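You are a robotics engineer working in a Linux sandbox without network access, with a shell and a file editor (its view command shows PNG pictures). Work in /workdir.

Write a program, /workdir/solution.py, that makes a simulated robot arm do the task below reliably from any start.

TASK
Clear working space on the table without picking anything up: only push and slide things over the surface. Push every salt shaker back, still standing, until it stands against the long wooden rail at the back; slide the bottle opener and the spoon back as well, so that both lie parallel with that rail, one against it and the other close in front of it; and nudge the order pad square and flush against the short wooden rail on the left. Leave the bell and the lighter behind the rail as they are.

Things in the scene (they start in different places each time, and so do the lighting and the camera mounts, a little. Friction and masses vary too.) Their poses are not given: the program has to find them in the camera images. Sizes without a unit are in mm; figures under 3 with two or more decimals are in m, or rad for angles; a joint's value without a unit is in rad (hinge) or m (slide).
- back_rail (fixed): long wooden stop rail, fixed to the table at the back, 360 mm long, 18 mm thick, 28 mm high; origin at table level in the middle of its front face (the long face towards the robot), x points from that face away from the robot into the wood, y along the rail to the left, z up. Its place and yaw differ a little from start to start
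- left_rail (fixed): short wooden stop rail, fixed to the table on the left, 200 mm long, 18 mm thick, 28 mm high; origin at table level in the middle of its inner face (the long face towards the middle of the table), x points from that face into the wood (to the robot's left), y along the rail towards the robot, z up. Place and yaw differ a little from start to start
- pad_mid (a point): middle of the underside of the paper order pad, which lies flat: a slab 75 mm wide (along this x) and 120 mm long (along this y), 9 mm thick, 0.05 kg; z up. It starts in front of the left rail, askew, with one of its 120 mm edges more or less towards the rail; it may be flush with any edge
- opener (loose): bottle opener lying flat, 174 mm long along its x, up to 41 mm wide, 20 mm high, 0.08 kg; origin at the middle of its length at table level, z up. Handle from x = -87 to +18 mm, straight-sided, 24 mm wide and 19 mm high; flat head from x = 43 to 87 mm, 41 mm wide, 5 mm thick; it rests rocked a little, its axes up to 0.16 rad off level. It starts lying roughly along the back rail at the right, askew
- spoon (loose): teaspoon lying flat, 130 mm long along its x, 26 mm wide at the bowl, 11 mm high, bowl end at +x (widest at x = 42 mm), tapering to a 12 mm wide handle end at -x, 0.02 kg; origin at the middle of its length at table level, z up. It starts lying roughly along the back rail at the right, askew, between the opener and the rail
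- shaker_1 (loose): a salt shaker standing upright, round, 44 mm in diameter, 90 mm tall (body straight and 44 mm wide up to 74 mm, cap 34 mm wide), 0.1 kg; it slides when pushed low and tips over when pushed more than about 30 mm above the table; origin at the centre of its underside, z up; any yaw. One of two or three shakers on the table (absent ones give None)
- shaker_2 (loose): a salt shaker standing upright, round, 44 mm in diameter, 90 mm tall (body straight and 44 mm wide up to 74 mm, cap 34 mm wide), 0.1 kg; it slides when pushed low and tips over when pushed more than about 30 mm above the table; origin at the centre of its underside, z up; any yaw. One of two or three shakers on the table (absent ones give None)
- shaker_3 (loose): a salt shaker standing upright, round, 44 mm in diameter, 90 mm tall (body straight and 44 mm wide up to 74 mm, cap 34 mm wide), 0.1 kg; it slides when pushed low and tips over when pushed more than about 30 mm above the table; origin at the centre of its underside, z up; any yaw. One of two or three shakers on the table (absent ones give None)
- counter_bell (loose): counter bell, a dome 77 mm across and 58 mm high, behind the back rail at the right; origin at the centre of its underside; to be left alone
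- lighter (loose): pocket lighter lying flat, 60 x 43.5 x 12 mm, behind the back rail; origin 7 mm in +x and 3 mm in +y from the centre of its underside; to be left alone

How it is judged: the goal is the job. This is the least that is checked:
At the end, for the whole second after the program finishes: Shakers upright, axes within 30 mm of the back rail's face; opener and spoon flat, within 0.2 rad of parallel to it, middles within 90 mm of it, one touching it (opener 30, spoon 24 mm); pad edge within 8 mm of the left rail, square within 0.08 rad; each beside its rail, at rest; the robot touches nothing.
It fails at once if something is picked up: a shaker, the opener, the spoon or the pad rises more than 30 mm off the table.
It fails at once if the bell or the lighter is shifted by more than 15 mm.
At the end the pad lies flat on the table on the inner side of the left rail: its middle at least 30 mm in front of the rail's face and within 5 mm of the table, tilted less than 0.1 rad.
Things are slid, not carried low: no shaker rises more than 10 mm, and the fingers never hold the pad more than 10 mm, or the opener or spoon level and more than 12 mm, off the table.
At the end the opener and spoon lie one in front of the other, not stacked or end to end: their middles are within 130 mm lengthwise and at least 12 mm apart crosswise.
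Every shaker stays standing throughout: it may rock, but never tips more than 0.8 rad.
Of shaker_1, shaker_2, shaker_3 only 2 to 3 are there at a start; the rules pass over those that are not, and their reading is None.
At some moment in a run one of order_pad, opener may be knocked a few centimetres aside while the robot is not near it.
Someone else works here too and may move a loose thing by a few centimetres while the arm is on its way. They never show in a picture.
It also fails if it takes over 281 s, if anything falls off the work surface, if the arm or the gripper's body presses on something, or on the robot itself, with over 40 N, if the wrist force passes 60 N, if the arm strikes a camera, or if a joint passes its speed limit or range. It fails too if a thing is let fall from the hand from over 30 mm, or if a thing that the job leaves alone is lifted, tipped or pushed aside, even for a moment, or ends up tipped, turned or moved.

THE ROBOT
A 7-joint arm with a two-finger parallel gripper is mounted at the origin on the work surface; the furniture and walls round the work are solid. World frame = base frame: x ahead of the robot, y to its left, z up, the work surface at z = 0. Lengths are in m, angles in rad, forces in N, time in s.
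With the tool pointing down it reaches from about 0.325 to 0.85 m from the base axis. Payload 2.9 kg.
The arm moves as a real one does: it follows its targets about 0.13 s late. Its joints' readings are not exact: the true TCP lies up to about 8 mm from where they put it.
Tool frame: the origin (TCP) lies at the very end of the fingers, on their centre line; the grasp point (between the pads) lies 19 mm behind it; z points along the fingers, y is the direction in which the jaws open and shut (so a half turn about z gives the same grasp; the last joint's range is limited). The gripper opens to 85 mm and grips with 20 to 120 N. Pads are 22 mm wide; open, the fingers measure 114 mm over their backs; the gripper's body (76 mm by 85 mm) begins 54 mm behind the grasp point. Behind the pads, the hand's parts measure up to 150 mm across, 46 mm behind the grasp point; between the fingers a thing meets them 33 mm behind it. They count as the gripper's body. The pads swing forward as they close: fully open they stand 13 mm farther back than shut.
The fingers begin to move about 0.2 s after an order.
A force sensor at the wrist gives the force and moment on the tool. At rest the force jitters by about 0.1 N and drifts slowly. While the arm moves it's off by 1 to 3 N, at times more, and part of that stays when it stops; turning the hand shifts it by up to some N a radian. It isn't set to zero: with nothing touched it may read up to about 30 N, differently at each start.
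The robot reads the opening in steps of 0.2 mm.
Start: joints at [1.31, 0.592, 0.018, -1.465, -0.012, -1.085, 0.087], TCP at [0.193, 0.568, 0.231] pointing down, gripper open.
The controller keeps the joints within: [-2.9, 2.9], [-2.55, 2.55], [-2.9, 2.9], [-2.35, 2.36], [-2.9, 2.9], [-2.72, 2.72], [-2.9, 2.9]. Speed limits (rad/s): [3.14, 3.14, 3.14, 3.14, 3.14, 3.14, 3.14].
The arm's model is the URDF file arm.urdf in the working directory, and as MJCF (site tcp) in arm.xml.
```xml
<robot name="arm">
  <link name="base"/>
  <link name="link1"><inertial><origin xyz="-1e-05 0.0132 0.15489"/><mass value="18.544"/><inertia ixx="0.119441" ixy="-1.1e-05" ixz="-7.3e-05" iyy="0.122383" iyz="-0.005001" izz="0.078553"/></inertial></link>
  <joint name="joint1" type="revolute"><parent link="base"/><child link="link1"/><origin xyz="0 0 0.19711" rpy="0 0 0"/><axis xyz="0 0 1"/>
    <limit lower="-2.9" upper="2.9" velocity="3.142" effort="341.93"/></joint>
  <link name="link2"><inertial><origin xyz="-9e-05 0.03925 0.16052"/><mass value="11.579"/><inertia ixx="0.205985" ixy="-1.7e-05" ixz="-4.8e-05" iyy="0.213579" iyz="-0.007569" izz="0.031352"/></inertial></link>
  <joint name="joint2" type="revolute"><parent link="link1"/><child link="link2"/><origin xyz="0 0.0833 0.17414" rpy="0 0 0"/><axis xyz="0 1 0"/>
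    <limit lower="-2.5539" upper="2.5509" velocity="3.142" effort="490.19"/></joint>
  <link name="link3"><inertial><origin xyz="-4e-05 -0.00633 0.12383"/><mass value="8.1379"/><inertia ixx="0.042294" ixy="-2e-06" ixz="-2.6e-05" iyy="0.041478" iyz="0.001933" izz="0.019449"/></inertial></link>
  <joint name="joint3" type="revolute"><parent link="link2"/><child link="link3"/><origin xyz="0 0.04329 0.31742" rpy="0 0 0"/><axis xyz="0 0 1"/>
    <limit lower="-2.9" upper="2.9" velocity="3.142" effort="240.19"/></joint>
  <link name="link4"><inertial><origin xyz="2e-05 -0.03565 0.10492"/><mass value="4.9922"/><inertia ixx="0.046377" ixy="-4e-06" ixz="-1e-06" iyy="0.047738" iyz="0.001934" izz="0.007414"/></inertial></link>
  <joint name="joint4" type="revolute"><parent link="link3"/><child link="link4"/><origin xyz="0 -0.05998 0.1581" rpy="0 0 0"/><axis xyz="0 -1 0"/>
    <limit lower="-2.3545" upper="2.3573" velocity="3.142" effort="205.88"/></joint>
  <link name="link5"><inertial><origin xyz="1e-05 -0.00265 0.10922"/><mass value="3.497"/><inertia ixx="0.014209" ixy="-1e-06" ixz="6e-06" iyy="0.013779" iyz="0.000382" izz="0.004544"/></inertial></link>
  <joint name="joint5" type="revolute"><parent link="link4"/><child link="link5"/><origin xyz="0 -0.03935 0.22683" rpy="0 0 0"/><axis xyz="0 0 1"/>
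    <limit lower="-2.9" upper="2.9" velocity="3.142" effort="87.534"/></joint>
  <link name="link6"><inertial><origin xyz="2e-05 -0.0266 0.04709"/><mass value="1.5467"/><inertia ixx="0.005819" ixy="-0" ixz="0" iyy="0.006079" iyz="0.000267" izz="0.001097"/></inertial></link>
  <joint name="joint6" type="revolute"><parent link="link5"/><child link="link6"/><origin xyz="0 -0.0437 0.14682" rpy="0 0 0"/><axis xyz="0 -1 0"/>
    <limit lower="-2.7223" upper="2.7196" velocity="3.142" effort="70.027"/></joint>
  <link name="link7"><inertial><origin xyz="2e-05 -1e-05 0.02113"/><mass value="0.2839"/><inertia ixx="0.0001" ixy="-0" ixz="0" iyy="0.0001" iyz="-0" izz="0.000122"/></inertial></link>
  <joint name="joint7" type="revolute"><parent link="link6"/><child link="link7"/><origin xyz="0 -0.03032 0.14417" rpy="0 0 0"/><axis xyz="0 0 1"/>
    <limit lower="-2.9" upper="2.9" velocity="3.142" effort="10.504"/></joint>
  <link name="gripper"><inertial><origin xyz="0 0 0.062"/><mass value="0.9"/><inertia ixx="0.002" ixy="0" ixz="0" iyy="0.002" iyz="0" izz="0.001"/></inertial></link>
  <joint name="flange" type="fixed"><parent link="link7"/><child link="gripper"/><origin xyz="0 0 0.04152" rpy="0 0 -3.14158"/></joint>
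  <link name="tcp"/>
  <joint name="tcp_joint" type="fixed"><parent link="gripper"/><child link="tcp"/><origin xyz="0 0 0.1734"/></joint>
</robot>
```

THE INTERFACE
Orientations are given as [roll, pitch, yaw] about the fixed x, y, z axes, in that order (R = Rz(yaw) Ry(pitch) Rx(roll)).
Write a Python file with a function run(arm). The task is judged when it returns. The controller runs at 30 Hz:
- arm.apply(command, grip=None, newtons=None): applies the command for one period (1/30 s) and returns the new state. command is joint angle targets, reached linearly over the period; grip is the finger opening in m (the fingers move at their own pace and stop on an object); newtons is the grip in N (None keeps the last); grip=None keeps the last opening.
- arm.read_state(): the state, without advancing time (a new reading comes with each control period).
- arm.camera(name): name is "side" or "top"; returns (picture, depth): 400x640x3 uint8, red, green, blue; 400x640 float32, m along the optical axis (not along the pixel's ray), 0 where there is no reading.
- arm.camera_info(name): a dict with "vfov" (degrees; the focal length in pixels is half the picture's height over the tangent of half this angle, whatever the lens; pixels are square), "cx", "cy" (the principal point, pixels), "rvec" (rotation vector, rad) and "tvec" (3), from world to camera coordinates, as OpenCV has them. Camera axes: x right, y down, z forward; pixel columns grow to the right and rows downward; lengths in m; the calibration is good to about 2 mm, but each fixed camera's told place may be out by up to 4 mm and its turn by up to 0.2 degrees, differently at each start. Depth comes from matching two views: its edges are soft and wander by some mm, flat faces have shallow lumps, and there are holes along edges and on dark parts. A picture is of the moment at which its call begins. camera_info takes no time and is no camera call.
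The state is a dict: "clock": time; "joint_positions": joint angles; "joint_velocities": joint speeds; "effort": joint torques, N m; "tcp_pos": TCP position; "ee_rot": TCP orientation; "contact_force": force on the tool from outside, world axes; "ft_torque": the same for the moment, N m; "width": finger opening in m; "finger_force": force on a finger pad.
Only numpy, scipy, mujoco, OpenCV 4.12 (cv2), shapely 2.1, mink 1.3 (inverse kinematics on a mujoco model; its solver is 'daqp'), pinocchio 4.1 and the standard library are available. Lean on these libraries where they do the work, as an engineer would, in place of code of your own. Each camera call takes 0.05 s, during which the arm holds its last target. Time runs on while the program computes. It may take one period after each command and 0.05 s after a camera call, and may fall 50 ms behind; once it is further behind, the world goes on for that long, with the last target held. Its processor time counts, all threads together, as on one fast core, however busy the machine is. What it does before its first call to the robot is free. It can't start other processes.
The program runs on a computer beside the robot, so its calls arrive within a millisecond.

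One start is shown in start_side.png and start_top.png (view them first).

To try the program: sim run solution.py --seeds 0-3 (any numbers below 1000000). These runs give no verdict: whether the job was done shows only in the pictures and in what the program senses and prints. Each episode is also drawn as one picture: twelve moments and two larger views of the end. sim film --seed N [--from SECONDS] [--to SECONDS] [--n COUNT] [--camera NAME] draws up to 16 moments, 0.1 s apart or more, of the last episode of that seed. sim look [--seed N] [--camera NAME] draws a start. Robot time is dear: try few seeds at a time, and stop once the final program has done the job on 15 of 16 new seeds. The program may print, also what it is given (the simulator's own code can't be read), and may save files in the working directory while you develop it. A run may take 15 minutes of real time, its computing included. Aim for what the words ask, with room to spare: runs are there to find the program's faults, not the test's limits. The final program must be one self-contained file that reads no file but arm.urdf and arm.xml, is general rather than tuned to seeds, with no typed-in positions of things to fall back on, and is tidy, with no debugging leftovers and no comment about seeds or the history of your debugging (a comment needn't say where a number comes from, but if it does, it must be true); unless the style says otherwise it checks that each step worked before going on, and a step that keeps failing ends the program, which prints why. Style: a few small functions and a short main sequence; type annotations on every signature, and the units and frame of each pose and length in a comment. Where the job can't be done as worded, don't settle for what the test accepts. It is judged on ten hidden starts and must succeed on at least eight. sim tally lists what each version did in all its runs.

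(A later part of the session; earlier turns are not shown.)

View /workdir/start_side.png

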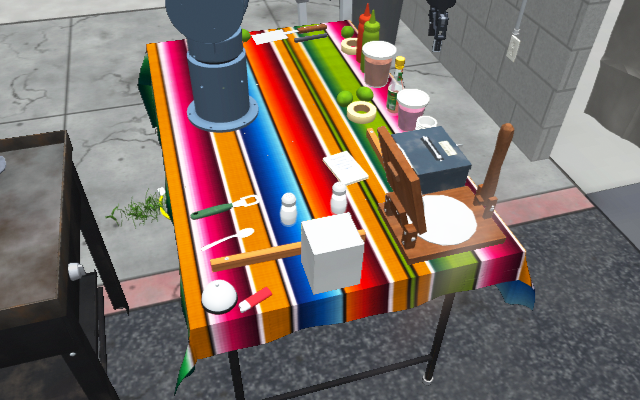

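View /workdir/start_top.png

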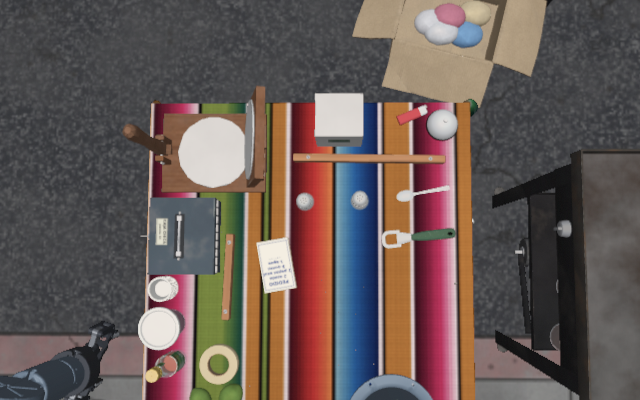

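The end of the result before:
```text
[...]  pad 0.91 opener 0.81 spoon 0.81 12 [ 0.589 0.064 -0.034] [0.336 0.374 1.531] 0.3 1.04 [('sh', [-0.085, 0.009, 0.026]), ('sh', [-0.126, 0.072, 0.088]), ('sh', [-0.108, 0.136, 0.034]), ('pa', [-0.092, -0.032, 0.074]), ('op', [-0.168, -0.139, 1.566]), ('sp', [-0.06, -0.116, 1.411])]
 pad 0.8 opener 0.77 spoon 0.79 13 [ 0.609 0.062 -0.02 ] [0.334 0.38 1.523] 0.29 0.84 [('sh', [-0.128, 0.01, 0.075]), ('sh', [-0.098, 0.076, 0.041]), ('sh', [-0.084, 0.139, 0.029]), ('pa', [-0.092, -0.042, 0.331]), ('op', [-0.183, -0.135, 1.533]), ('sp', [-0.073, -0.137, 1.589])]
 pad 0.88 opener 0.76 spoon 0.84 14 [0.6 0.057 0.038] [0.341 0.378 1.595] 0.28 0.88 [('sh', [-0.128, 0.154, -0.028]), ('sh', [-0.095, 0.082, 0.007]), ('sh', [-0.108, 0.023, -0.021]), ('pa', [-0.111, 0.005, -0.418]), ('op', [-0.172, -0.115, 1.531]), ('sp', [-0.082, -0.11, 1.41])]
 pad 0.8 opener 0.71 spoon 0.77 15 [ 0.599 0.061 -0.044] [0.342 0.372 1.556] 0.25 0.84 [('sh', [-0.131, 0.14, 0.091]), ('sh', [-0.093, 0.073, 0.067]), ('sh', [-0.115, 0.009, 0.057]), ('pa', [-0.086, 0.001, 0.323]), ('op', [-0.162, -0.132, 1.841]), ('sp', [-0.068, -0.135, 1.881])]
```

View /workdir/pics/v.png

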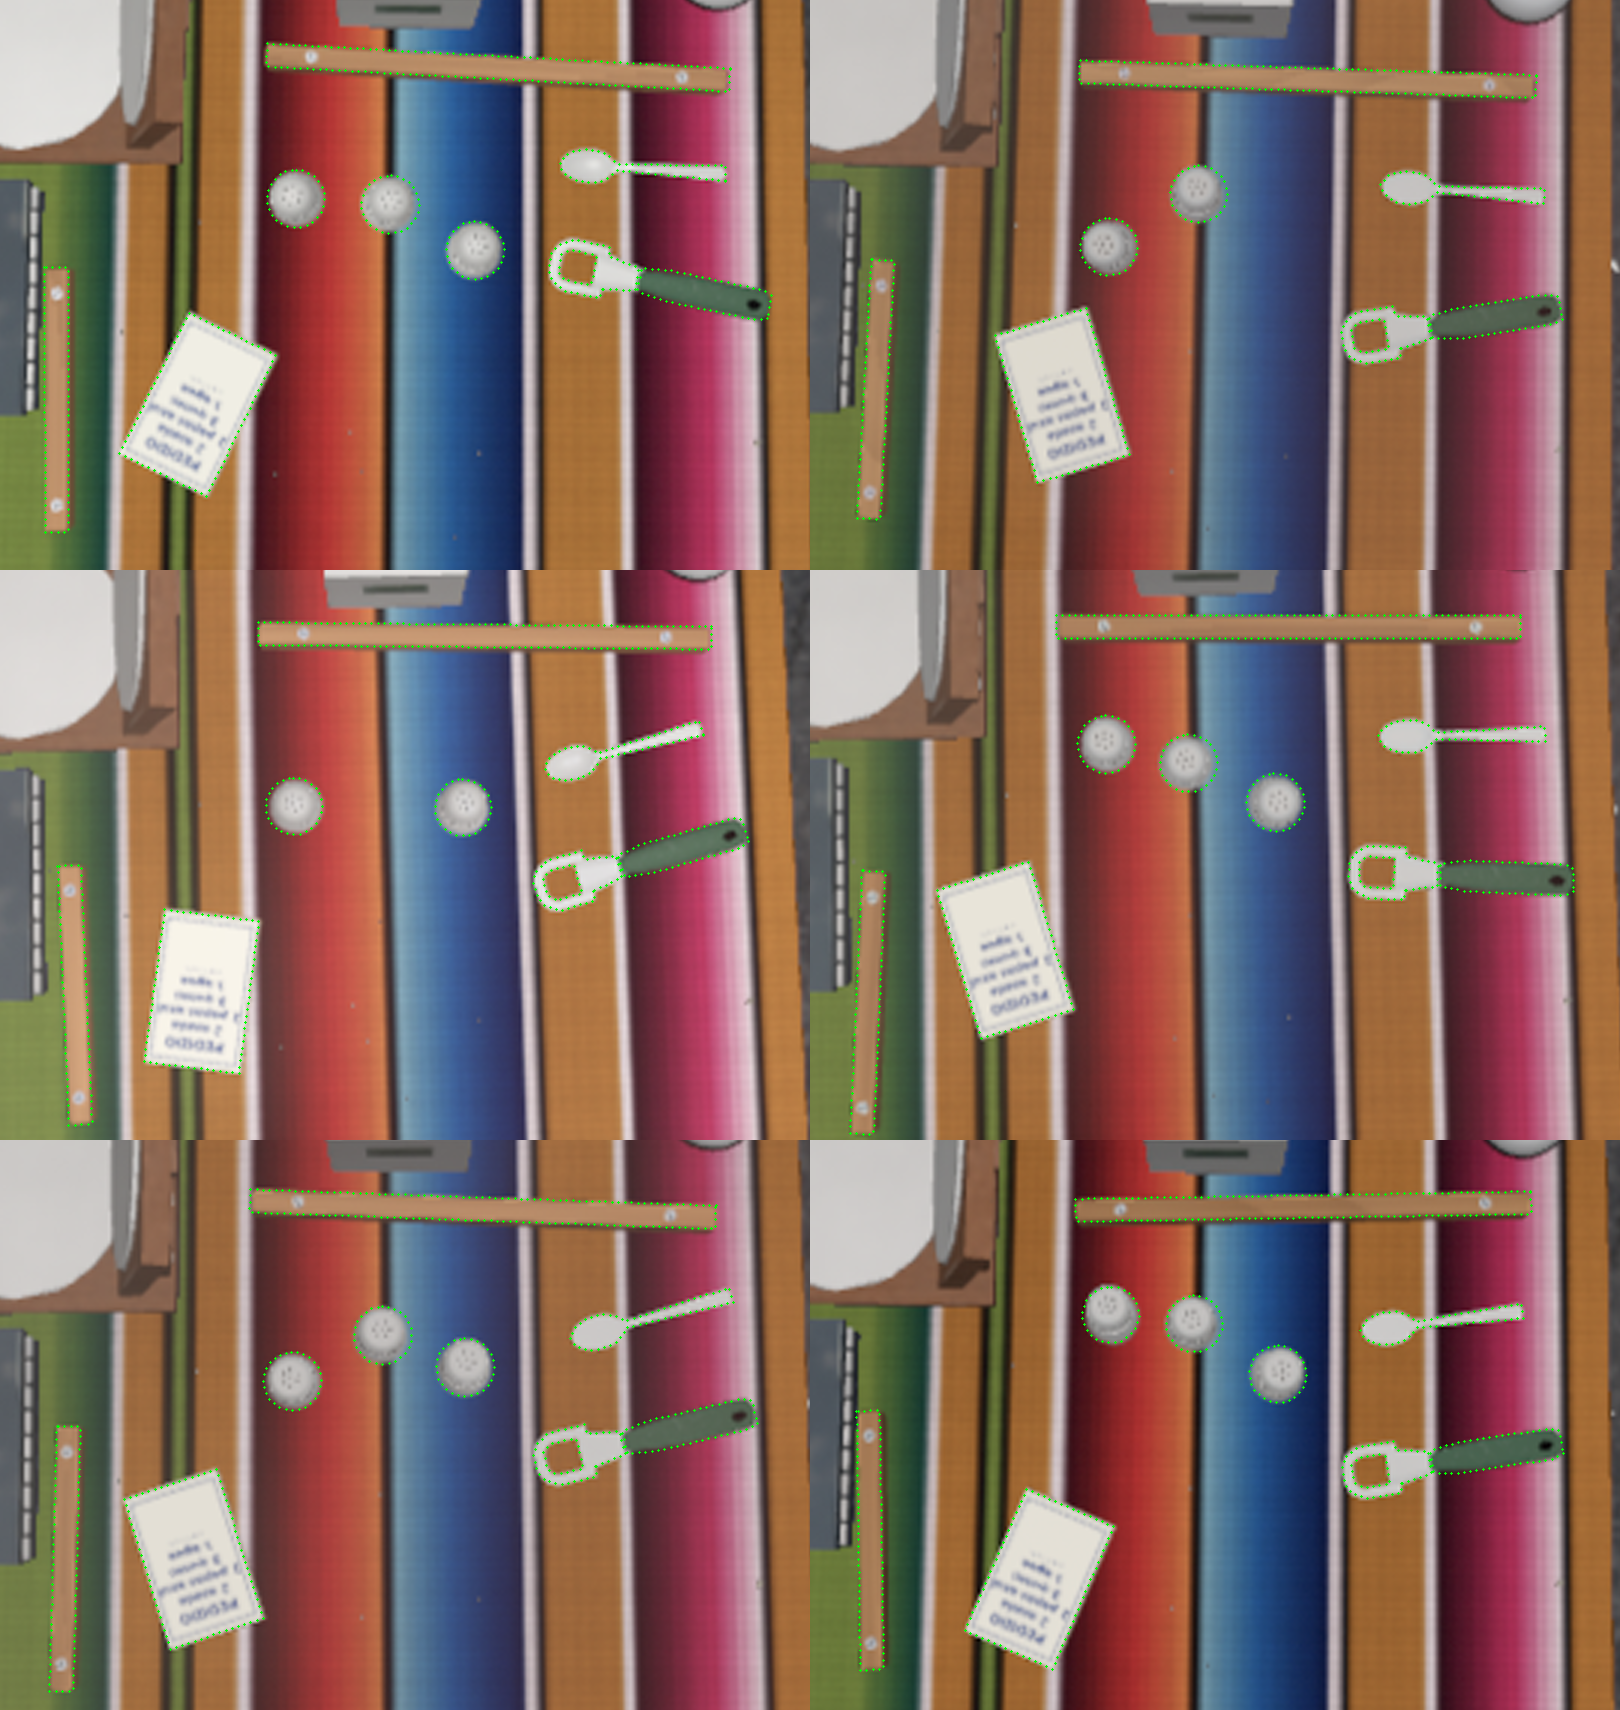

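```bash
cd /workdir; cat > part2.py <<'E'


# ---------------------------------------------------------------- moving

TICK = 1 / 30  # s


def pointing(yaw: float, lean: tuple[float, float] = (0.0, 0.0)) -> Rotation:
    """World orientation of a hand that pushes along `yaw`, its wrist leaning (back, left) by `lean` rad."""
    return Rotation.from_euler("ZYX", [yaw, -lean[0], np.pi - lean[1]])


class Hand:
    """Moves the TCP along straight lines in world and feels for contact."""

    def __init__(self, arm: Any) -> None:
        self.arm, self.state = arm, arm.read_state()
        model = mujoco.MjModel.from_xml_path("arm.xml")
        self.joints = mink.Configuration(model, np.array(self.state["joint_positions"]))
        self.reach = mink.FrameTask("tcp", "site", position_cost=1.0, orientation_cost=0.5)
        self.posture = mink.PostureTask(model, cost=np.array([0, 0, 0.01, 0, 0, 0, 0]))
        self.posture.set_target(np.zeros(7))
        self.limits = [mink.ConfigurationLimit(model, min_distance_from_limits=0.02),
                       mink.VelocityLimit(model, {f"joint{i}": 1.0 for i in range(1, 8)})]
        tcp = self.joints.get_transform_frame_to_world("tcp", "site")
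        self.position, self.rotation = tcp.translation(), Rotation.from_matrix(tcp.rotation().as_matrix())
        self.offset = np.zeros(3)  # m: what the joint readings make of a world point, minus that point
        self.opening = self.state["width"]

    def step(self, position: Array, rotation: Rotation) -> None:
        """Commands one control period towards a world TCP pose."""
        self.reach.set_target(mink.SE3.from_rotation_and_translation(mink.SO3.from_matrix(rotation.as_matrix()),
                                                                     position + self.offset))
        for _ in range(2):
            speed = mink.solve_ik(self.joints, [self.reach, self.posture], TICK, "daqp", 1e-6, limits=self.limits)
            self.joints.integrate_inplace(speed, TICK)
        self.position, self.rotation = position, rotation
        self.state = self.arm.apply(self.joints.q, grip=self.opening, newtons=20)
E
cat part1.py part2.py > exp.py; cat >> exp.py <<'E'
LOG=[]
def log(h,tag): LOG.append((tag,h.state['clock'],*h.position,*h.state['tcp_pos'],*h.state['contact_force'],h.state['width'],*h.joints.q))
def mv(h,p,r,T,tag):
    p0,r0=h.position,h.rotation;n=int(T*30);rv=(r*r0.inv()).as_rotvec()
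    for i in range(1,n+1):
        s=i/n;s=s**3*(10-15*s+6*s*s);h.step(p0+(np.array(p)-p0)*s,Rotation.from_rotvec(rv*s)*r0);log(h,tag)
def wait(h,n,tag):
    for i in range(n): h.step(h.position,h.rotation);log(h,tag)
def creep(h,d,v,tag,lim=4):
    wait(h,15,tag);f0=h.state['contact_force'].copy();d=np.array(d)
    for i in range(int(.04/v*30)):
        h.step(h.position+d*v/30,h.rotation);log(h,tag)
        if (f0-h.state['contact_force'])@d>lim:break
    wait(h,12,tag);print(tag,h.position,h.state['tcp_pos'],h.state['contact_force']-f0)
def run(arm):
    h=Hand(arm);v=View(arm,'top');c=cue_images(v);b=find_rail(v,c,.36,0);print(b)
    h.opening=0
    mv(h,[.2,.55,.3],h.rotation,1,0)
    mv(h,[.38,.1,.2],pointing(0),2.5,0)
    p=place(b,[.009,-.165]);r=pointing(b[2])
    mv(h,[*p,.15],r,2,0);mv(h,[*p,.045],r,1.2,0)
    creep(h,[0,0,-1],.01,1)
    mv(h,[*p,.05],r,.6,0)
    p=place(b,[-.03,-.15]);mv(h,[*p,.05],r,.6,0);mv(h,[*p,.02],r,.6,0)
    creep(h,[np.cos(b[2]),np.sin(b[2]),0],.01,2);print(relative(b,np.array([*h.state['tcp_pos'][:2],0])))
    mv(h,[*p,.02],r,.6,0);h.opening=.07
    mv(h,[*p,.15],r,1,0)
    for x,y in (.37,-.06),(.35,.15):
        mv(h,[x,y,.15],r,1.5,0);mv(h,[x,y,.025],r,1.5,0);creep(h,[0,0,-1],.006,3,3)
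        mv(h,h.position+[0,0,.004],r,.4,0);wait(h,10,4)
        p=h.position
        for i in range(45): h.step(h.position+[-.0 ,.0007,0],r);log(h,4)
        wait(h,10,4);mv(h,[x,y,.15],r,1.,0)
    mv(h,[.27,-.24,.15],pointing(-.3),2,0);wait(h,10,0)
    cv2.imwrite('pics/park.png',np.vstack([arm.camera(n)[0][...,::-1] for n in('top','side')]))
    np.save('log.npy',np.array(LOG))
E
sim run exp.py --seeds 0; python - <<'E'
import numpy as np
np.set_printoptions(suppress=True,linewidth=200,precision=2)
L=np.load('log.npy')
for t in 1,2,3,4:
    M=L[L[:,0]==t];print(t)
    idx=[i for i in range(len(M))]
    for i in idx:
        if i%8==0 or (t<4 and i>len(M)-22): print(round(M[i,1],2),M[i,2:5]*1000,(M[i,5:8]-M[i,2:5])*1000,M[i,8:11]-M[14,8:11])
print(L[::25,[1,8,9,10,11,12,13,14,15,16,17,18]])
E
```

```text
seed 0: ran (45.54 s, 0.16 s of it while the program computed)
  peaks (forces smoothed over 0.04 s; joint_speed as a share of its limit): {'wrist_N': 23.83, 'joint_speed': 0.43}
  printed:
    [ 0.60024593  0.05160912 -0.04995562]
    1 [ 0.60099545 -0.11363445  0.02466667] [ 0.60069367 -0.11422672  0.02595203] [-3.65013576  4.5041908  17.64359309]
    2 [ 0.57577691 -0.09735486  0.02      ] [ 0.57345042 -0.09748095  0.01981792] [-7.88084322  1.66858624  6.92853709]
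    [-0.01931729 -0.1502421   0.04995562]
    3 [ 0.37   -0.06   -0.0094] [ 0.36995478 -0.06022127 -0.00874582] [-2.1702874   3.98463673 23.50358511]
    3 [ 0.35    0.15   -0.0092] [ 0.34966935  0.14920347 -0.00861438] [-1.5723839   1.37298231 20.83503395]
seed 0 drawn, picture: /workdir/pics/film_45_0.png
1 run
1
6.94 [ 601.   -113.63   45.  ] [-0.03  0.72  0.19] [ 0.06  0.21 -0.19]
7.21 [ 601.   -113.63   45.  ] [0.63 0.49 0.3 ] [-0.04  0.05  0.1 ]
7.48 [ 601.   -113.63   44.33] [0.64 0.6  0.92] [ 0.09  0.11 -0.27]
7.74 [ 601.   -113.63   41.67] [0.07 0.64 1.37] [-0.19  0.34 -0.33]
8.01 [ 601.   -113.63   39.  ] [-0.09  0.63  0.92] [-0.01 -0.25 -0.1 ]
8.28 [ 601.   -113.63   36.33] [0.22 0.64 1.13] [ 0.2  -0.01 -0.  ]
8.54 [ 601.   -113.63   33.67] [ 0.33 -0.03  1.19] [ 0.24  0.11 -0.11]
8.81 [ 601.   -113.63   31.  ] [ 0.52 -0.22  1.3 ] [ 0.22 -0.07 -0.25]
9.07 [ 601.   -113.63   28.33] [-0.33 -0.03  0.96] [ 0.05 -0.33  0.18]
9.18 [ 601.   -113.63   27.33] [-0.34 -0.06  0.95] [ 0.04 -0.19 -0.1 ]
9.21 [ 601.   -113.63   27.  ] [-0.31 -0.09  0.97] [-0.24 -0.53 -0.31]
9.24 [ 601.   -113.63   26.67] [-0.27 -0.07  1.  ] [ 0.06 -0.02 -0.11]
9.28 [ 601.   -113.63   26.33] [-0.23 -0.02  1.  ] [ 0.13 -0.02  0.26]
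9.31 [ 601.   -113.63   26.  ] [-0.23 -0.01  0.99] [ 0.05 -0.29 -0.13]
9.34 [ 601.   -113.63   25.67] [-0.22 -0.04  1.  ] [0.28 0.14 0.02]
9.38 [ 601.   -113.63   25.33] [-0.24 -0.22  1.04] [0.25 0.11 0.07]
9.41 [ 601.   -113.63   25.  ] [-0.34 -0.53  1.11] [-0.13  0.06  0.79]
9.44 [ 601.   -113.63   24.67] [-0.31 -0.56  1.38] [-1.87  3.43  6.35]
9.48 [ 601.   -113.63   24.67] [-0.33 -0.56  1.34] [-1.41  2.87 10.28]
9.51 [ 601.   -113.63   24.67] [-0.3  -0.56  1.3 ] [-2.88  3.14 14.9 ]
9.54 [ 601.   -113.63   24.67] [-0.31 -0.59  1.3 ] [-2.99  4.75 15.27]
9.57 [ 601.   -113.63   24.67] [-0.31 -0.6   1.29] [-3.27  5.11 17.47]
9.61 [ 601.   -113.63   24.67] [-0.3  -0.57  1.29] [-3.27  4.1  17.61]
9.64 [ 601.   -113.63   24.67] [-0.31 -0.59  1.29] [-3.3   4.18 17.29]
9.68 [ 601.   -113.63   24.67] [-0.31 -0.6   1.29] [-3.67  4.96 17.92]
9.71 [ 601.   -113.63   24.67] [-0.3  -0.59  1.29] [-3.64  4.73 17.37]
9.74 [ 601.   -113.63   24.67] [-0.3  -0.58  1.29] [-3.79  4.29 17.55]
9.78 [ 601.   -113.63   24.67] [-0.31 -0.6   1.29] [-3.68  4.64 17.63]
9.81 [ 601.   -113.63   24.67] [-0.3  -0.59  1.29] [-3.68  4.83 17.68]
9.84 [ 601.   -113.63   24.67] [-0.3  -0.59  1.29] [-3.65  4.5  17.64]
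2
11.68 [562.79 -96.71  20.  ] [-1.52 -0.33 -0.14] [-0.53 -0.46 -0.16]
11.94 [562.79 -96.71  20.  ] [-0.88 -0.45 -1.04] [ 0.13  0.02 -0.17]
12.21 [563.46 -96.74  20.  ] [-1.4  -0.42 -0.92] [-0.19 -0.08  0.18]
12.48 [566.12 -96.87  20.  ] [-4.11 -0.26 -0.94] [-0.51 -0.    0.28]
12.74 [568.79 -97.01  20.  ] [ 1.27 -0.06  1.88] [-0.22  0.04  0.37]
13.01 [571.45 -97.14  20.  ] [-0.93  0.    0.18] [-0.17 -0.34  0.04]
13.18 [573.11 -97.22  20.  ] [-1.12 -0.03  0.02] [-0.28  0.17  0.31]
13.21 [573.45 -97.24  20.  ] [-1.13 -0.07  0.03] [-0.18 -0.06  0.23]
13.24 [573.78 -97.25  20.  ] [-1.14 -0.1   0.06] [-0.33  0.13 -0.03]
13.28 [574.11 -97.27  20.  ] [-1.14 -0.11  0.07] [-0.54  0.23 -0.31]
13.31 [574.45 -97.29  20.  ] [-1.16 -0.09  0.07] [-0.24 -0.06 -0.07]
13.34 [574.78 -97.3   20.  ] [-1.43 -0.08  0.05] [-1.41  0.13  0.82]
13.38 [575.11 -97.32  20.  ] [-1.74 -0.09  0.01] [-2.37  0.68  1.63]
13.41 [575.44 -97.34  20.  ] [-2.05 -0.09 -0.01] [-3.19  0.82  2.61]
13.44 [575.78 -97.35  20.  ] [-2.36 -0.06 -0.03] [-4.54  1.15  3.83]
13.48 [575.78 -97.35  20.  ] [-2.35 -0.08 -0.05] [-5.77  1.35  5.  ]
13.51 [575.78 -97.35  20.  ] [-2.32 -0.08 -0.07] [-6.95  1.94  6.3 ]
13.54 [575.78 -97.35  20.  ] [-2.32 -0.1  -0.09] [-7.83  2.16  7.31]
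13.58 [575.78 -97.35  20.  ] [-2.32 -0.1  -0.12] [-7.91  1.86  7.32]
13.61 [575.78 -97.35  20.  ] [-2.32 -0.11 -0.16] [-7.94  1.98  7.54]
13.64 [575.78 -97.35  20.  ] [-2.33 -0.12 -0.19] [-7.96  1.79  6.98]
13.68 [575.78 -97.35  20.  ] [-2.32 -0.12 -0.19] [-8.    1.83  7.19]
13.71 [575.78 -97.35  20.  ] [-2.32 -0.13 -0.18] [-7.92  1.65  6.87]
13.74 [575.78 -97.35  20.  ] [-2.32 -0.13 -0.18] [-7.91  1.71  6.98]
13.78 [575.78 -97.35  20.  ] [-2.33 -0.13 -0.18] [-7.92  1.8   7.13]
13.81 [575.78 -97.35  20.  ] [-2.33 -0.12 -0.18] [-7.99  1.72  6.88]
13.84 [575.78 -97.35  20.  ] [-2.33 -0.13 -0.18] [-7.88  1.67  6.93]
3
18.48 [370. -60.  25.] [0.32 0.42 0.28] [ 0.   -0.03 -0.4 ]
18.74 [370. -60.  25.] [0.53 0.54 0.24] [-0.07  0.03  0.09]
19.01 [370.  -60.   24.6] [0.44 0.53 0.62] [-0.09 -0.   -0.2 ]
19.27 [370. -60.  23.] [0.39 0.55 0.64] [-0.44  0.13 -0.27]
19.54 [370.  -60.   21.4] [0.22 0.55 0.58] [-0.11 -0.01 -0.05]
19.81 [370.  -60.   19.8] [0.34 0.54 0.64] [-0.    0.1  -0.17]
20.08 [370.  -60.   18.2] [0.42 0.55 0.64] [ 0.08  0.23 -0.24]
20.34 [370.  -60.   16.6] [-0.72  0.57  0.52] [-0.01 -0.05 -0.22]
20.61 [370. -60.  15.] [-0.81 -0.14  0.69] [ 0.31  0.11 -0.28]
20.88 [370.  -60.   13.4] [-0.76 -0.14  0.7 ] [ 0.15 -0.11 -0.13]
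21.14 [370.  -60.   11.8] [-0.72 -0.13  0.7 ] [-0.09  0.37 -0.04]
21.41 [370.  -60.   10.2] [-0.69 -0.12  0.7 ] [-0.13  0.59  0.1 ]
21.68 [370.  -60.    8.6] [-0.69 -0.12  0.71] [-0.14  0.26 -0.22]
21.94 [370. -60.   7.] [-0.69 -0.11  0.7 ] [0.14 0.45 0.18]
22.21 [370.  -60.    5.4] [-0.71 -0.12  0.7 ] [ 0.05  0.13 -0.34]
22.48 [370.  -60.    3.8] [-0.64 -0.2   0.72] [-0.07  0.19 -0.15]
22.74 [370.  -60.    2.2] [-0.69 -0.19  0.71] [-0.12  0.13  0.1 ]
23.01 [370.  -60.    0.6] [-0.75 -0.18  0.71] [-0.33  0.38 -0.1 ]
23.28 [370. -60.  -1.] [-0.82 -0.18  0.7 ] [-0.2   0.19 -0.07]
23.54 [370.  -60.   -2.6] [ 0.49 -0.22  0.8 ] [ 0.11  0.43 -0.18]
23.81 [370.  -60.   -4.2] [ 0.35 -0.2   0.79] [ 0.19  0.19 -0.21]
24.08 [370.  -60.   -5.8] [ 0.23 -0.2   0.78] [-0.07  0.47 -0.67]
24.34 [370.  -60.   -7.4] [ 0.11 -0.19  0.78] [-0.06 -0.12  0.24]
24.61 [370. -60.  -9.] [-0.03 -0.18  0.76] [0.2  0.2  0.16]
24.88 [370.  -60.   -9.4] [-0.05 -0.22  0.65] [-2.05  4.06 22.97]
31.71 [350. 150.  25.] [0.25 0.65 0.2 ] [-0.3   0.24 -0.26]
31.98 [350. 150.  25.] [0.16 0.59 0.15] [-0.15  0.13 -0.06]
32.24 [350.  150.   24.4] [0.1  0.55 0.74] [-0.02  0.2  -0.14]
32.51 [350.  150.   22.8] [-0.1   0.45  0.7 ] [ 0.03  0.45 -0.2 ]
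32.78 [350.  150.   21.2] [-0.33  0.83  0.59] [0.05 0.3  0.4 ]
33.04 [350.  150.   19.6] [-0.32  0.81  0.62] [-0.07  0.15 -0.13]
33.31 [350. 150.  18.] [-0.33  0.8   0.61] [ 0.08  0.4  -0.11]
33.58 [350.  150.   16.4] [-0.32  0.81  0.62] [ 0.18  0.27 -0.12]
33.84 [350.  150.   14.8] [-0.31  0.8   0.62] [ 0.27  0.33 -0.02]
34.11 [350.  150.   13.2] [-0.08  0.09  0.77] [0.   0.12 0.06]
34.38 [350.  150.   11.6] [-0.06  0.13  0.77] [0.01 0.03 0.08]
34.64 [350. 150.  10.] [-0.04  0.16  0.77] [-0.08  0.19 -0.  ]
34.91 [350.  150.    8.4] [-0.02  0.14  0.78] [-0.36  0.42  0.01]
35.17 [350.  150.    6.8] [0.08 0.13 0.79] [ 0.07 -0.08 -0.08]
35.44 [350.  150.    5.2] [0.07 0.11 0.79] [-0.21 -0.22 -0.12]
35.71 [350.  150.    3.6] [0.04 0.11 0.78] [-0.15  0.11 -0.19]
35.98 [350. 150.   2.] [ 0.17 -0.38  0.78] [ 0.02 -0.29  0.04]
36.24 [350.  150.    0.4] [ 0.15 -0.44  0.77] [-0.21  0.01 -0.14]
36.51 [350.  150.   -1.2] [ 0.09 -0.45  0.77] [ 0.25  0.05 -0.2 ]
36.78 [350.  150.   -2.8] [ 0.01 -0.5   0.76] [-0.21  0.46  0.06]
37.04 [350.  150.   -4.4] [-0.08 -0.54  0.75] [ 0.13 -0.26 -0.17]
37.31 [350. 150.  -6.] [-0.19 -0.6   0.73] [ 0.16 -0.16 -0.01]
37.58 [350.  150.   -7.6] [-0.3  -0.65  0.73] [ 0.06 -0.1  -0.15]
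37.61 [350.  150.   -7.8] [-0.31 -0.66  0.73] [ 0.02 -0.   -0.33]
37.64 [350. 150.  -8.] [-0.33 -0.67  0.73] [-0.17 -0.05 -0.17]
37.67 [350.  150.   -8.2] [-0.34 -0.67  0.73] [-0.04 -0.14  0.02]
37.71 [350.  150.   -8.4] [-0.37 -0.69  0.72] [ 0.07 -0.04 -0.04]
37.74 [350.  150.   -8.6] [-0.38 -0.7   0.72] [-0.09  0.02  0.08]
37.78 [350.  150.   -8.8] [-0.4  -0.71  0.72] [-0.19 -0.09 -0.01]
37.81 [350. 150.  -9.] [-0.41 -0.71  0.72] [-0.18  0.07  0.02]
37.84 [350.  150.   -9.2] [-0.41 -0.74  0.74] [-0.45  0.56  5.74]
37.88 [350.  150.   -9.2] [-0.38 -0.76  0.69] [-0.99  1.11 10.4 ]
37.91 [350.  150.   -9.2] [-0.36 -0.77  0.65] [-0.77  0.74 14.67]
37.94 [350.  150.   -9.2] [-0.34 -0.8   0.6 ] [-1.3   1.54 19.88]
37.98 [350.  150.   -9.2] [-0.32 -0.8   0.59] [-1.55  1.82 20.66]
38.01 [350.  150.   -9.2] [-0.34 -0.79  0.59] [-1.41  1.56 20.73]
38.04 [350.  150.   -9.2] [-0.32 -0.79  0.59] [-1.66  1.71 20.83]
38.08 [350.  150.   -9.2] [-0.33 -0.8   0.58] [-1.77  1.89 21.07]
38.11 [350.  150.   -9.2] [-0.34 -0.8   0.58] [-1.69  1.55 20.99]
38.14 [350.  150.   -9.2] [-0.33 -0.79  0.59] [-1.74  1.62 20.79]
38.17 [350.  150.   -9.2] [-0.32 -0.8   0.58] [-1.75  1.64 21.  ]
38.21 [350.  150.   -9.2] [-0.32 -0.8   0.58] [-1.64  1.61 20.92]
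38.24 [350.  150.   -9.2] [-0.33 -0.8   0.59] [-1.63  1.5  20.88]
4
25.51 [370.  -60.   -5.4] [-0.05 -0.22 -3.35] [-0.3  11.07  7.18]
25.78 [370.  -60.   -5.4] [-0.05 -0.22 -3.35] [-0.29 11.18  7.15]
26.04 [370.  -55.1  -5.4] [ 0.01 -4.36 -3.31] [ 0.18 -4.65 -1.81]
26.31 [370.  -49.5  -5.4] [ 0.86 -4.34 -3.3 ] [ 0.57 -3.76 -2.47]
26.58 [370.  -43.9  -5.4] [ 1.63 -4.31 -3.3 ] [ 0.66 -4.02 -2.14]
26.84 [370.  -38.3  -5.4] [ 2.3  -4.27 -3.3 ] [-0.22 -4.   -1.77]
27.11 [370.  -32.7  -5.4] [ 2.9  -4.21 -3.3 ] [ 1.67 -3.29 -1.76]
27.38 [370.  -28.5  -5.4] [ 3.41 -2.74 -3.3 ] [ 1.21 -3.02 -1.75]
27.64 [370.  -28.5  -5.4] [ 3.52 -1.42 -3.3 ] [ 0.88 -3.28 -1.52]
38.91 [350.  150.   -5.2] [-0.33 -0.8  -3.42] [0.21 8.72 4.56]
39.17 [350.  154.2  -5.2] [-0.24 -5.   -3.41] [0.55 8.68 4.01]
39.44 [350.  159.8  -5.2] [-1.71 -8.17 -3.36] [ 7.03 -1.45 -2.97]
39.71 [350.  165.4  -5.2] [-2.82 -8.16 -3.32] [  2.31   2.22 -10.51]
39.98 [350.  171.   -5.2] [-1.58 -5.42 -2.77] [  1.71   7.34 -16.91]
40.24 [350.  176.6  -5.2] [-0.68 -3.36 -1.01] [  1.4    7.02 -16.06]
40.51 [350.  181.5  -5.2] [ 0.01 -2.01  0.04] [  2.22   6.78 -16.41]
40.78 [350.  181.5  -5.2] [ 0.13 -0.02  0.22] [  1.82   7.27 -16.42]
[[  0.24   3.44   6.54 -11.19   0.09   1.32   0.6    0.    -1.46   0.    -1.09   0.08]
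 [  1.07   3.37   7.44 -10.54   0.     1.3    0.52   0.    -1.4    0.    -1.23   0.06]
 [  1.91   4.07   6.58 -10.66   0.     1.23   0.43  -0.    -1.58   0.    -1.14   0.15]
 [  2.74   6.1    7.86 -13.87   0.     0.73   0.25  -0.    -2.03   0.    -0.86   0.37]
 [  3.58   5.72   3.98 -11.3    0.     0.38   0.28  -0.    -2.1   -0.    -0.77   0.38]
 [  4.41   3.57   6.39 -10.57   0.     0.22   0.37   0.    -2.    -0.    -0.77   0.23]
 [  5.24   6.2    2.55 -10.5    0.    -0.08   0.67   0.    -1.57  -0.    -0.9   -0.04]
 [  6.08   4.38   5.48 -10.09   0.    -0.11   0.73   0.    -1.51  -0.    -0.9   -0.06]
 [  6.91   4.89   5.06 -10.94   0.    -0.11   0.86   0.    -1.55  -0.    -0.73  -0.06]
 [  7.74   5.     4.96 -11.26   0.    -0.11   0.86   0.    -1.55  -0.    -0.73  -0.06]
 [  8.57   5.38   4.49 -11.24   0.    -0.11   0.88   0.    -1.55  -0.    -0.71  -0.06]
 [  9.41   5.06   4.69 -10.14   0.    -0.11   0.89   0.    -1.55  -0.    -0.7   -0.06]
 [ 10.24   4.35   5.23 -11.77   0.    -0.11   0.86  -0.    -1.55   0.    -0.73  -0.06]
 [ 11.07   4.84   4.78 -11.58   0.    -0.09   0.8    0.    -1.68  -0.    -0.66  -0.04]
 [ 11.91   5.29   4.59 -11.15   0.    -0.09   0.85   0.    -1.69  -0.    -0.61  -0.04]
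 [ 12.74   5.34   4.56 -10.75   0.    -0.09   0.85   0.    -1.67  -0.    -0.62  -0.04]
 [ 13.57  -2.36   6.37  -3.8   -0.    -0.09   0.86   0.    -1.65  -0.    -0.63  -0.04]
 [ 14.41   5.22   4.22 -11.52   0.    -0.09   0.85  -0.    -1.69   0.    -0.61  -0.04]
 [ 15.24   6.09   5.65 -11.36   0.07  -0.09   0.65   0.    -1.64  -0.    -0.85  -0.04]
 [ 16.07   6.79   3.85 -10.52   0.07  -0.07   0.53  -0.    -1.85   0.    -0.76  -0.02]
 [ 16.91   5.47   4.4  -11.1    0.07  -0.04   0.35  -0.    -2.2    0.    -0.6    0.01]
 [ 17.74   4.43   4.11 -10.99   0.07  -0.04   0.51   0.    -2.25  -0.    -0.38   0.01]
 [ 18.57   5.21   4.62 -10.55   0.07  -0.04   0.65  -0.    -2.26   0.    -0.22   0.01]
 [ 19.41   5.11   4.57 -11.19   0.07  -0.04   0.66  -0.    -2.26   0.    -0.21   0.01]
 [ 20.24   5.37   4.58 -10.88   0.07  -0.04   0.68  -0.    -2.27   0.    -0.2    0.01]
 [ 21.07   5.57   4.56 -11.01   0.07  -0.04   0.69  -0.    -2.27   0.    -0.19   0.01]
 [ 21.91   5.41   4.7  -10.55   0.07  -0.04   0.7   -0.    -2.27   0.    -0.17   0.01]
 [ 22.74   5.25   4.67 -10.67   0.07  -0.04   0.72  -0.    -2.26   0.    -0.16   0.01]
 [ 23.57   5.54   4.74 -10.92   0.07  -0.04   0.73  -0.    -2.26   0.    -0.15   0.01]
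 [ 24.41   5.31   4.61 -10.81   0.07  -0.04   0.74  -0.    -2.26   0.    -0.14   0.01]
 [ 25.24   3.18   8.49  12.73   0.07  -0.04   0.74   0.    -2.26  -0.    -0.13   0.01]
 [ 26.07   3.76  -6.48   3.81   0.07  -0.02   0.74  -0.    -2.27   0.    -0.14   0.03]
 [ 26.91   4.1   -5.95   3.28   0.07   0.03   0.74  -0.    -2.27   0.    -0.13   0.08]
 [ 27.74   4.52  -5.9    3.98   0.07   0.05   0.73   0.    -2.27  -0.    -0.14   0.1 ]
 [ 28.57   6.14   4.32 -10.86   0.07  -0.04   0.35  -0.    -2.2    0.    -0.59   0.01]
 [ 29.41   4.1    2.81  -8.7    0.07   0.27   0.33   0.    -2.23  -0.    -0.58   0.32]
 [ 30.24   5.53   4.41 -11.41   0.07   0.53   0.36   0.    -2.18  -0.    -0.6    0.58]
 [ 31.07   4.72   4.24 -10.89   0.07   0.53   0.57   0.    -2.24  -0.    -0.33   0.58]
 [ 31.91   5.43   4.58 -10.94   0.07   0.53   0.66  -0.    -2.25   0.    -0.24   0.58]
 [ 32.74   5.43   4.97 -10.58   0.07   0.53   0.67  -0.    -2.25   0.    -0.23   0.58]
 [ 33.58   5.55   4.81 -10.89   0.07   0.53   0.68  -0.    -2.25   0.    -0.21   0.58]
 [ 34.41   5.32   4.56 -10.93   0.07   0.53   0.69  -0.    -2.25   0.    -0.2    0.58]
 [ 35.24   5.38   4.51 -10.58   0.07   0.53   0.71  -0.    -2.25   0.    -0.19   0.58]
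 [ 36.08   5.4    4.78 -10.59   0.07   0.53   0.72  -0.    -2.25   0.    -0.17   0.58]
 [ 36.91   5.59   4.72 -10.99   0.07   0.53   0.73  -0.    -2.25   0.    -0.16   0.58]
 [ 37.74   5.28   4.56 -10.7    0.07   0.53   0.75  -0.    -2.25   0.    -0.15   0.58]
 [ 38.58   3.75   6.15  10.16   0.07   0.53   0.74   0.    -2.25  -0.    -0.16   0.58]
 [ 39.41  10.71  -3.59   1.58   0.07   0.55   0.74  -0.    -2.24   0.    -0.16   0.6 ]
 [ 40.24   4.92   4.44 -10.54   0.07   0.59   0.74  -0.    -2.22   0.    -0.18   0.64]
 [ 41.08   5.12   4.03 -11.89   0.07   0.59   0.69   0.    -2.22  -0.    -0.23   0.64]
 [ 41.91   5.23   4.29 -10.77   0.07   0.53   0.36  -0.    -2.18   0.    -0.6    0.58]
 [ 42.74   5.77   3.3  -11.1    0.07   0.11   0.27  -0.04  -2.33   0.02  -0.54   0.22]
 [ 43.58   6.03   3.64 -12.06   0.07  -0.58   0.32  -0.    -2.24   0.    -0.58  -0.29]]
```

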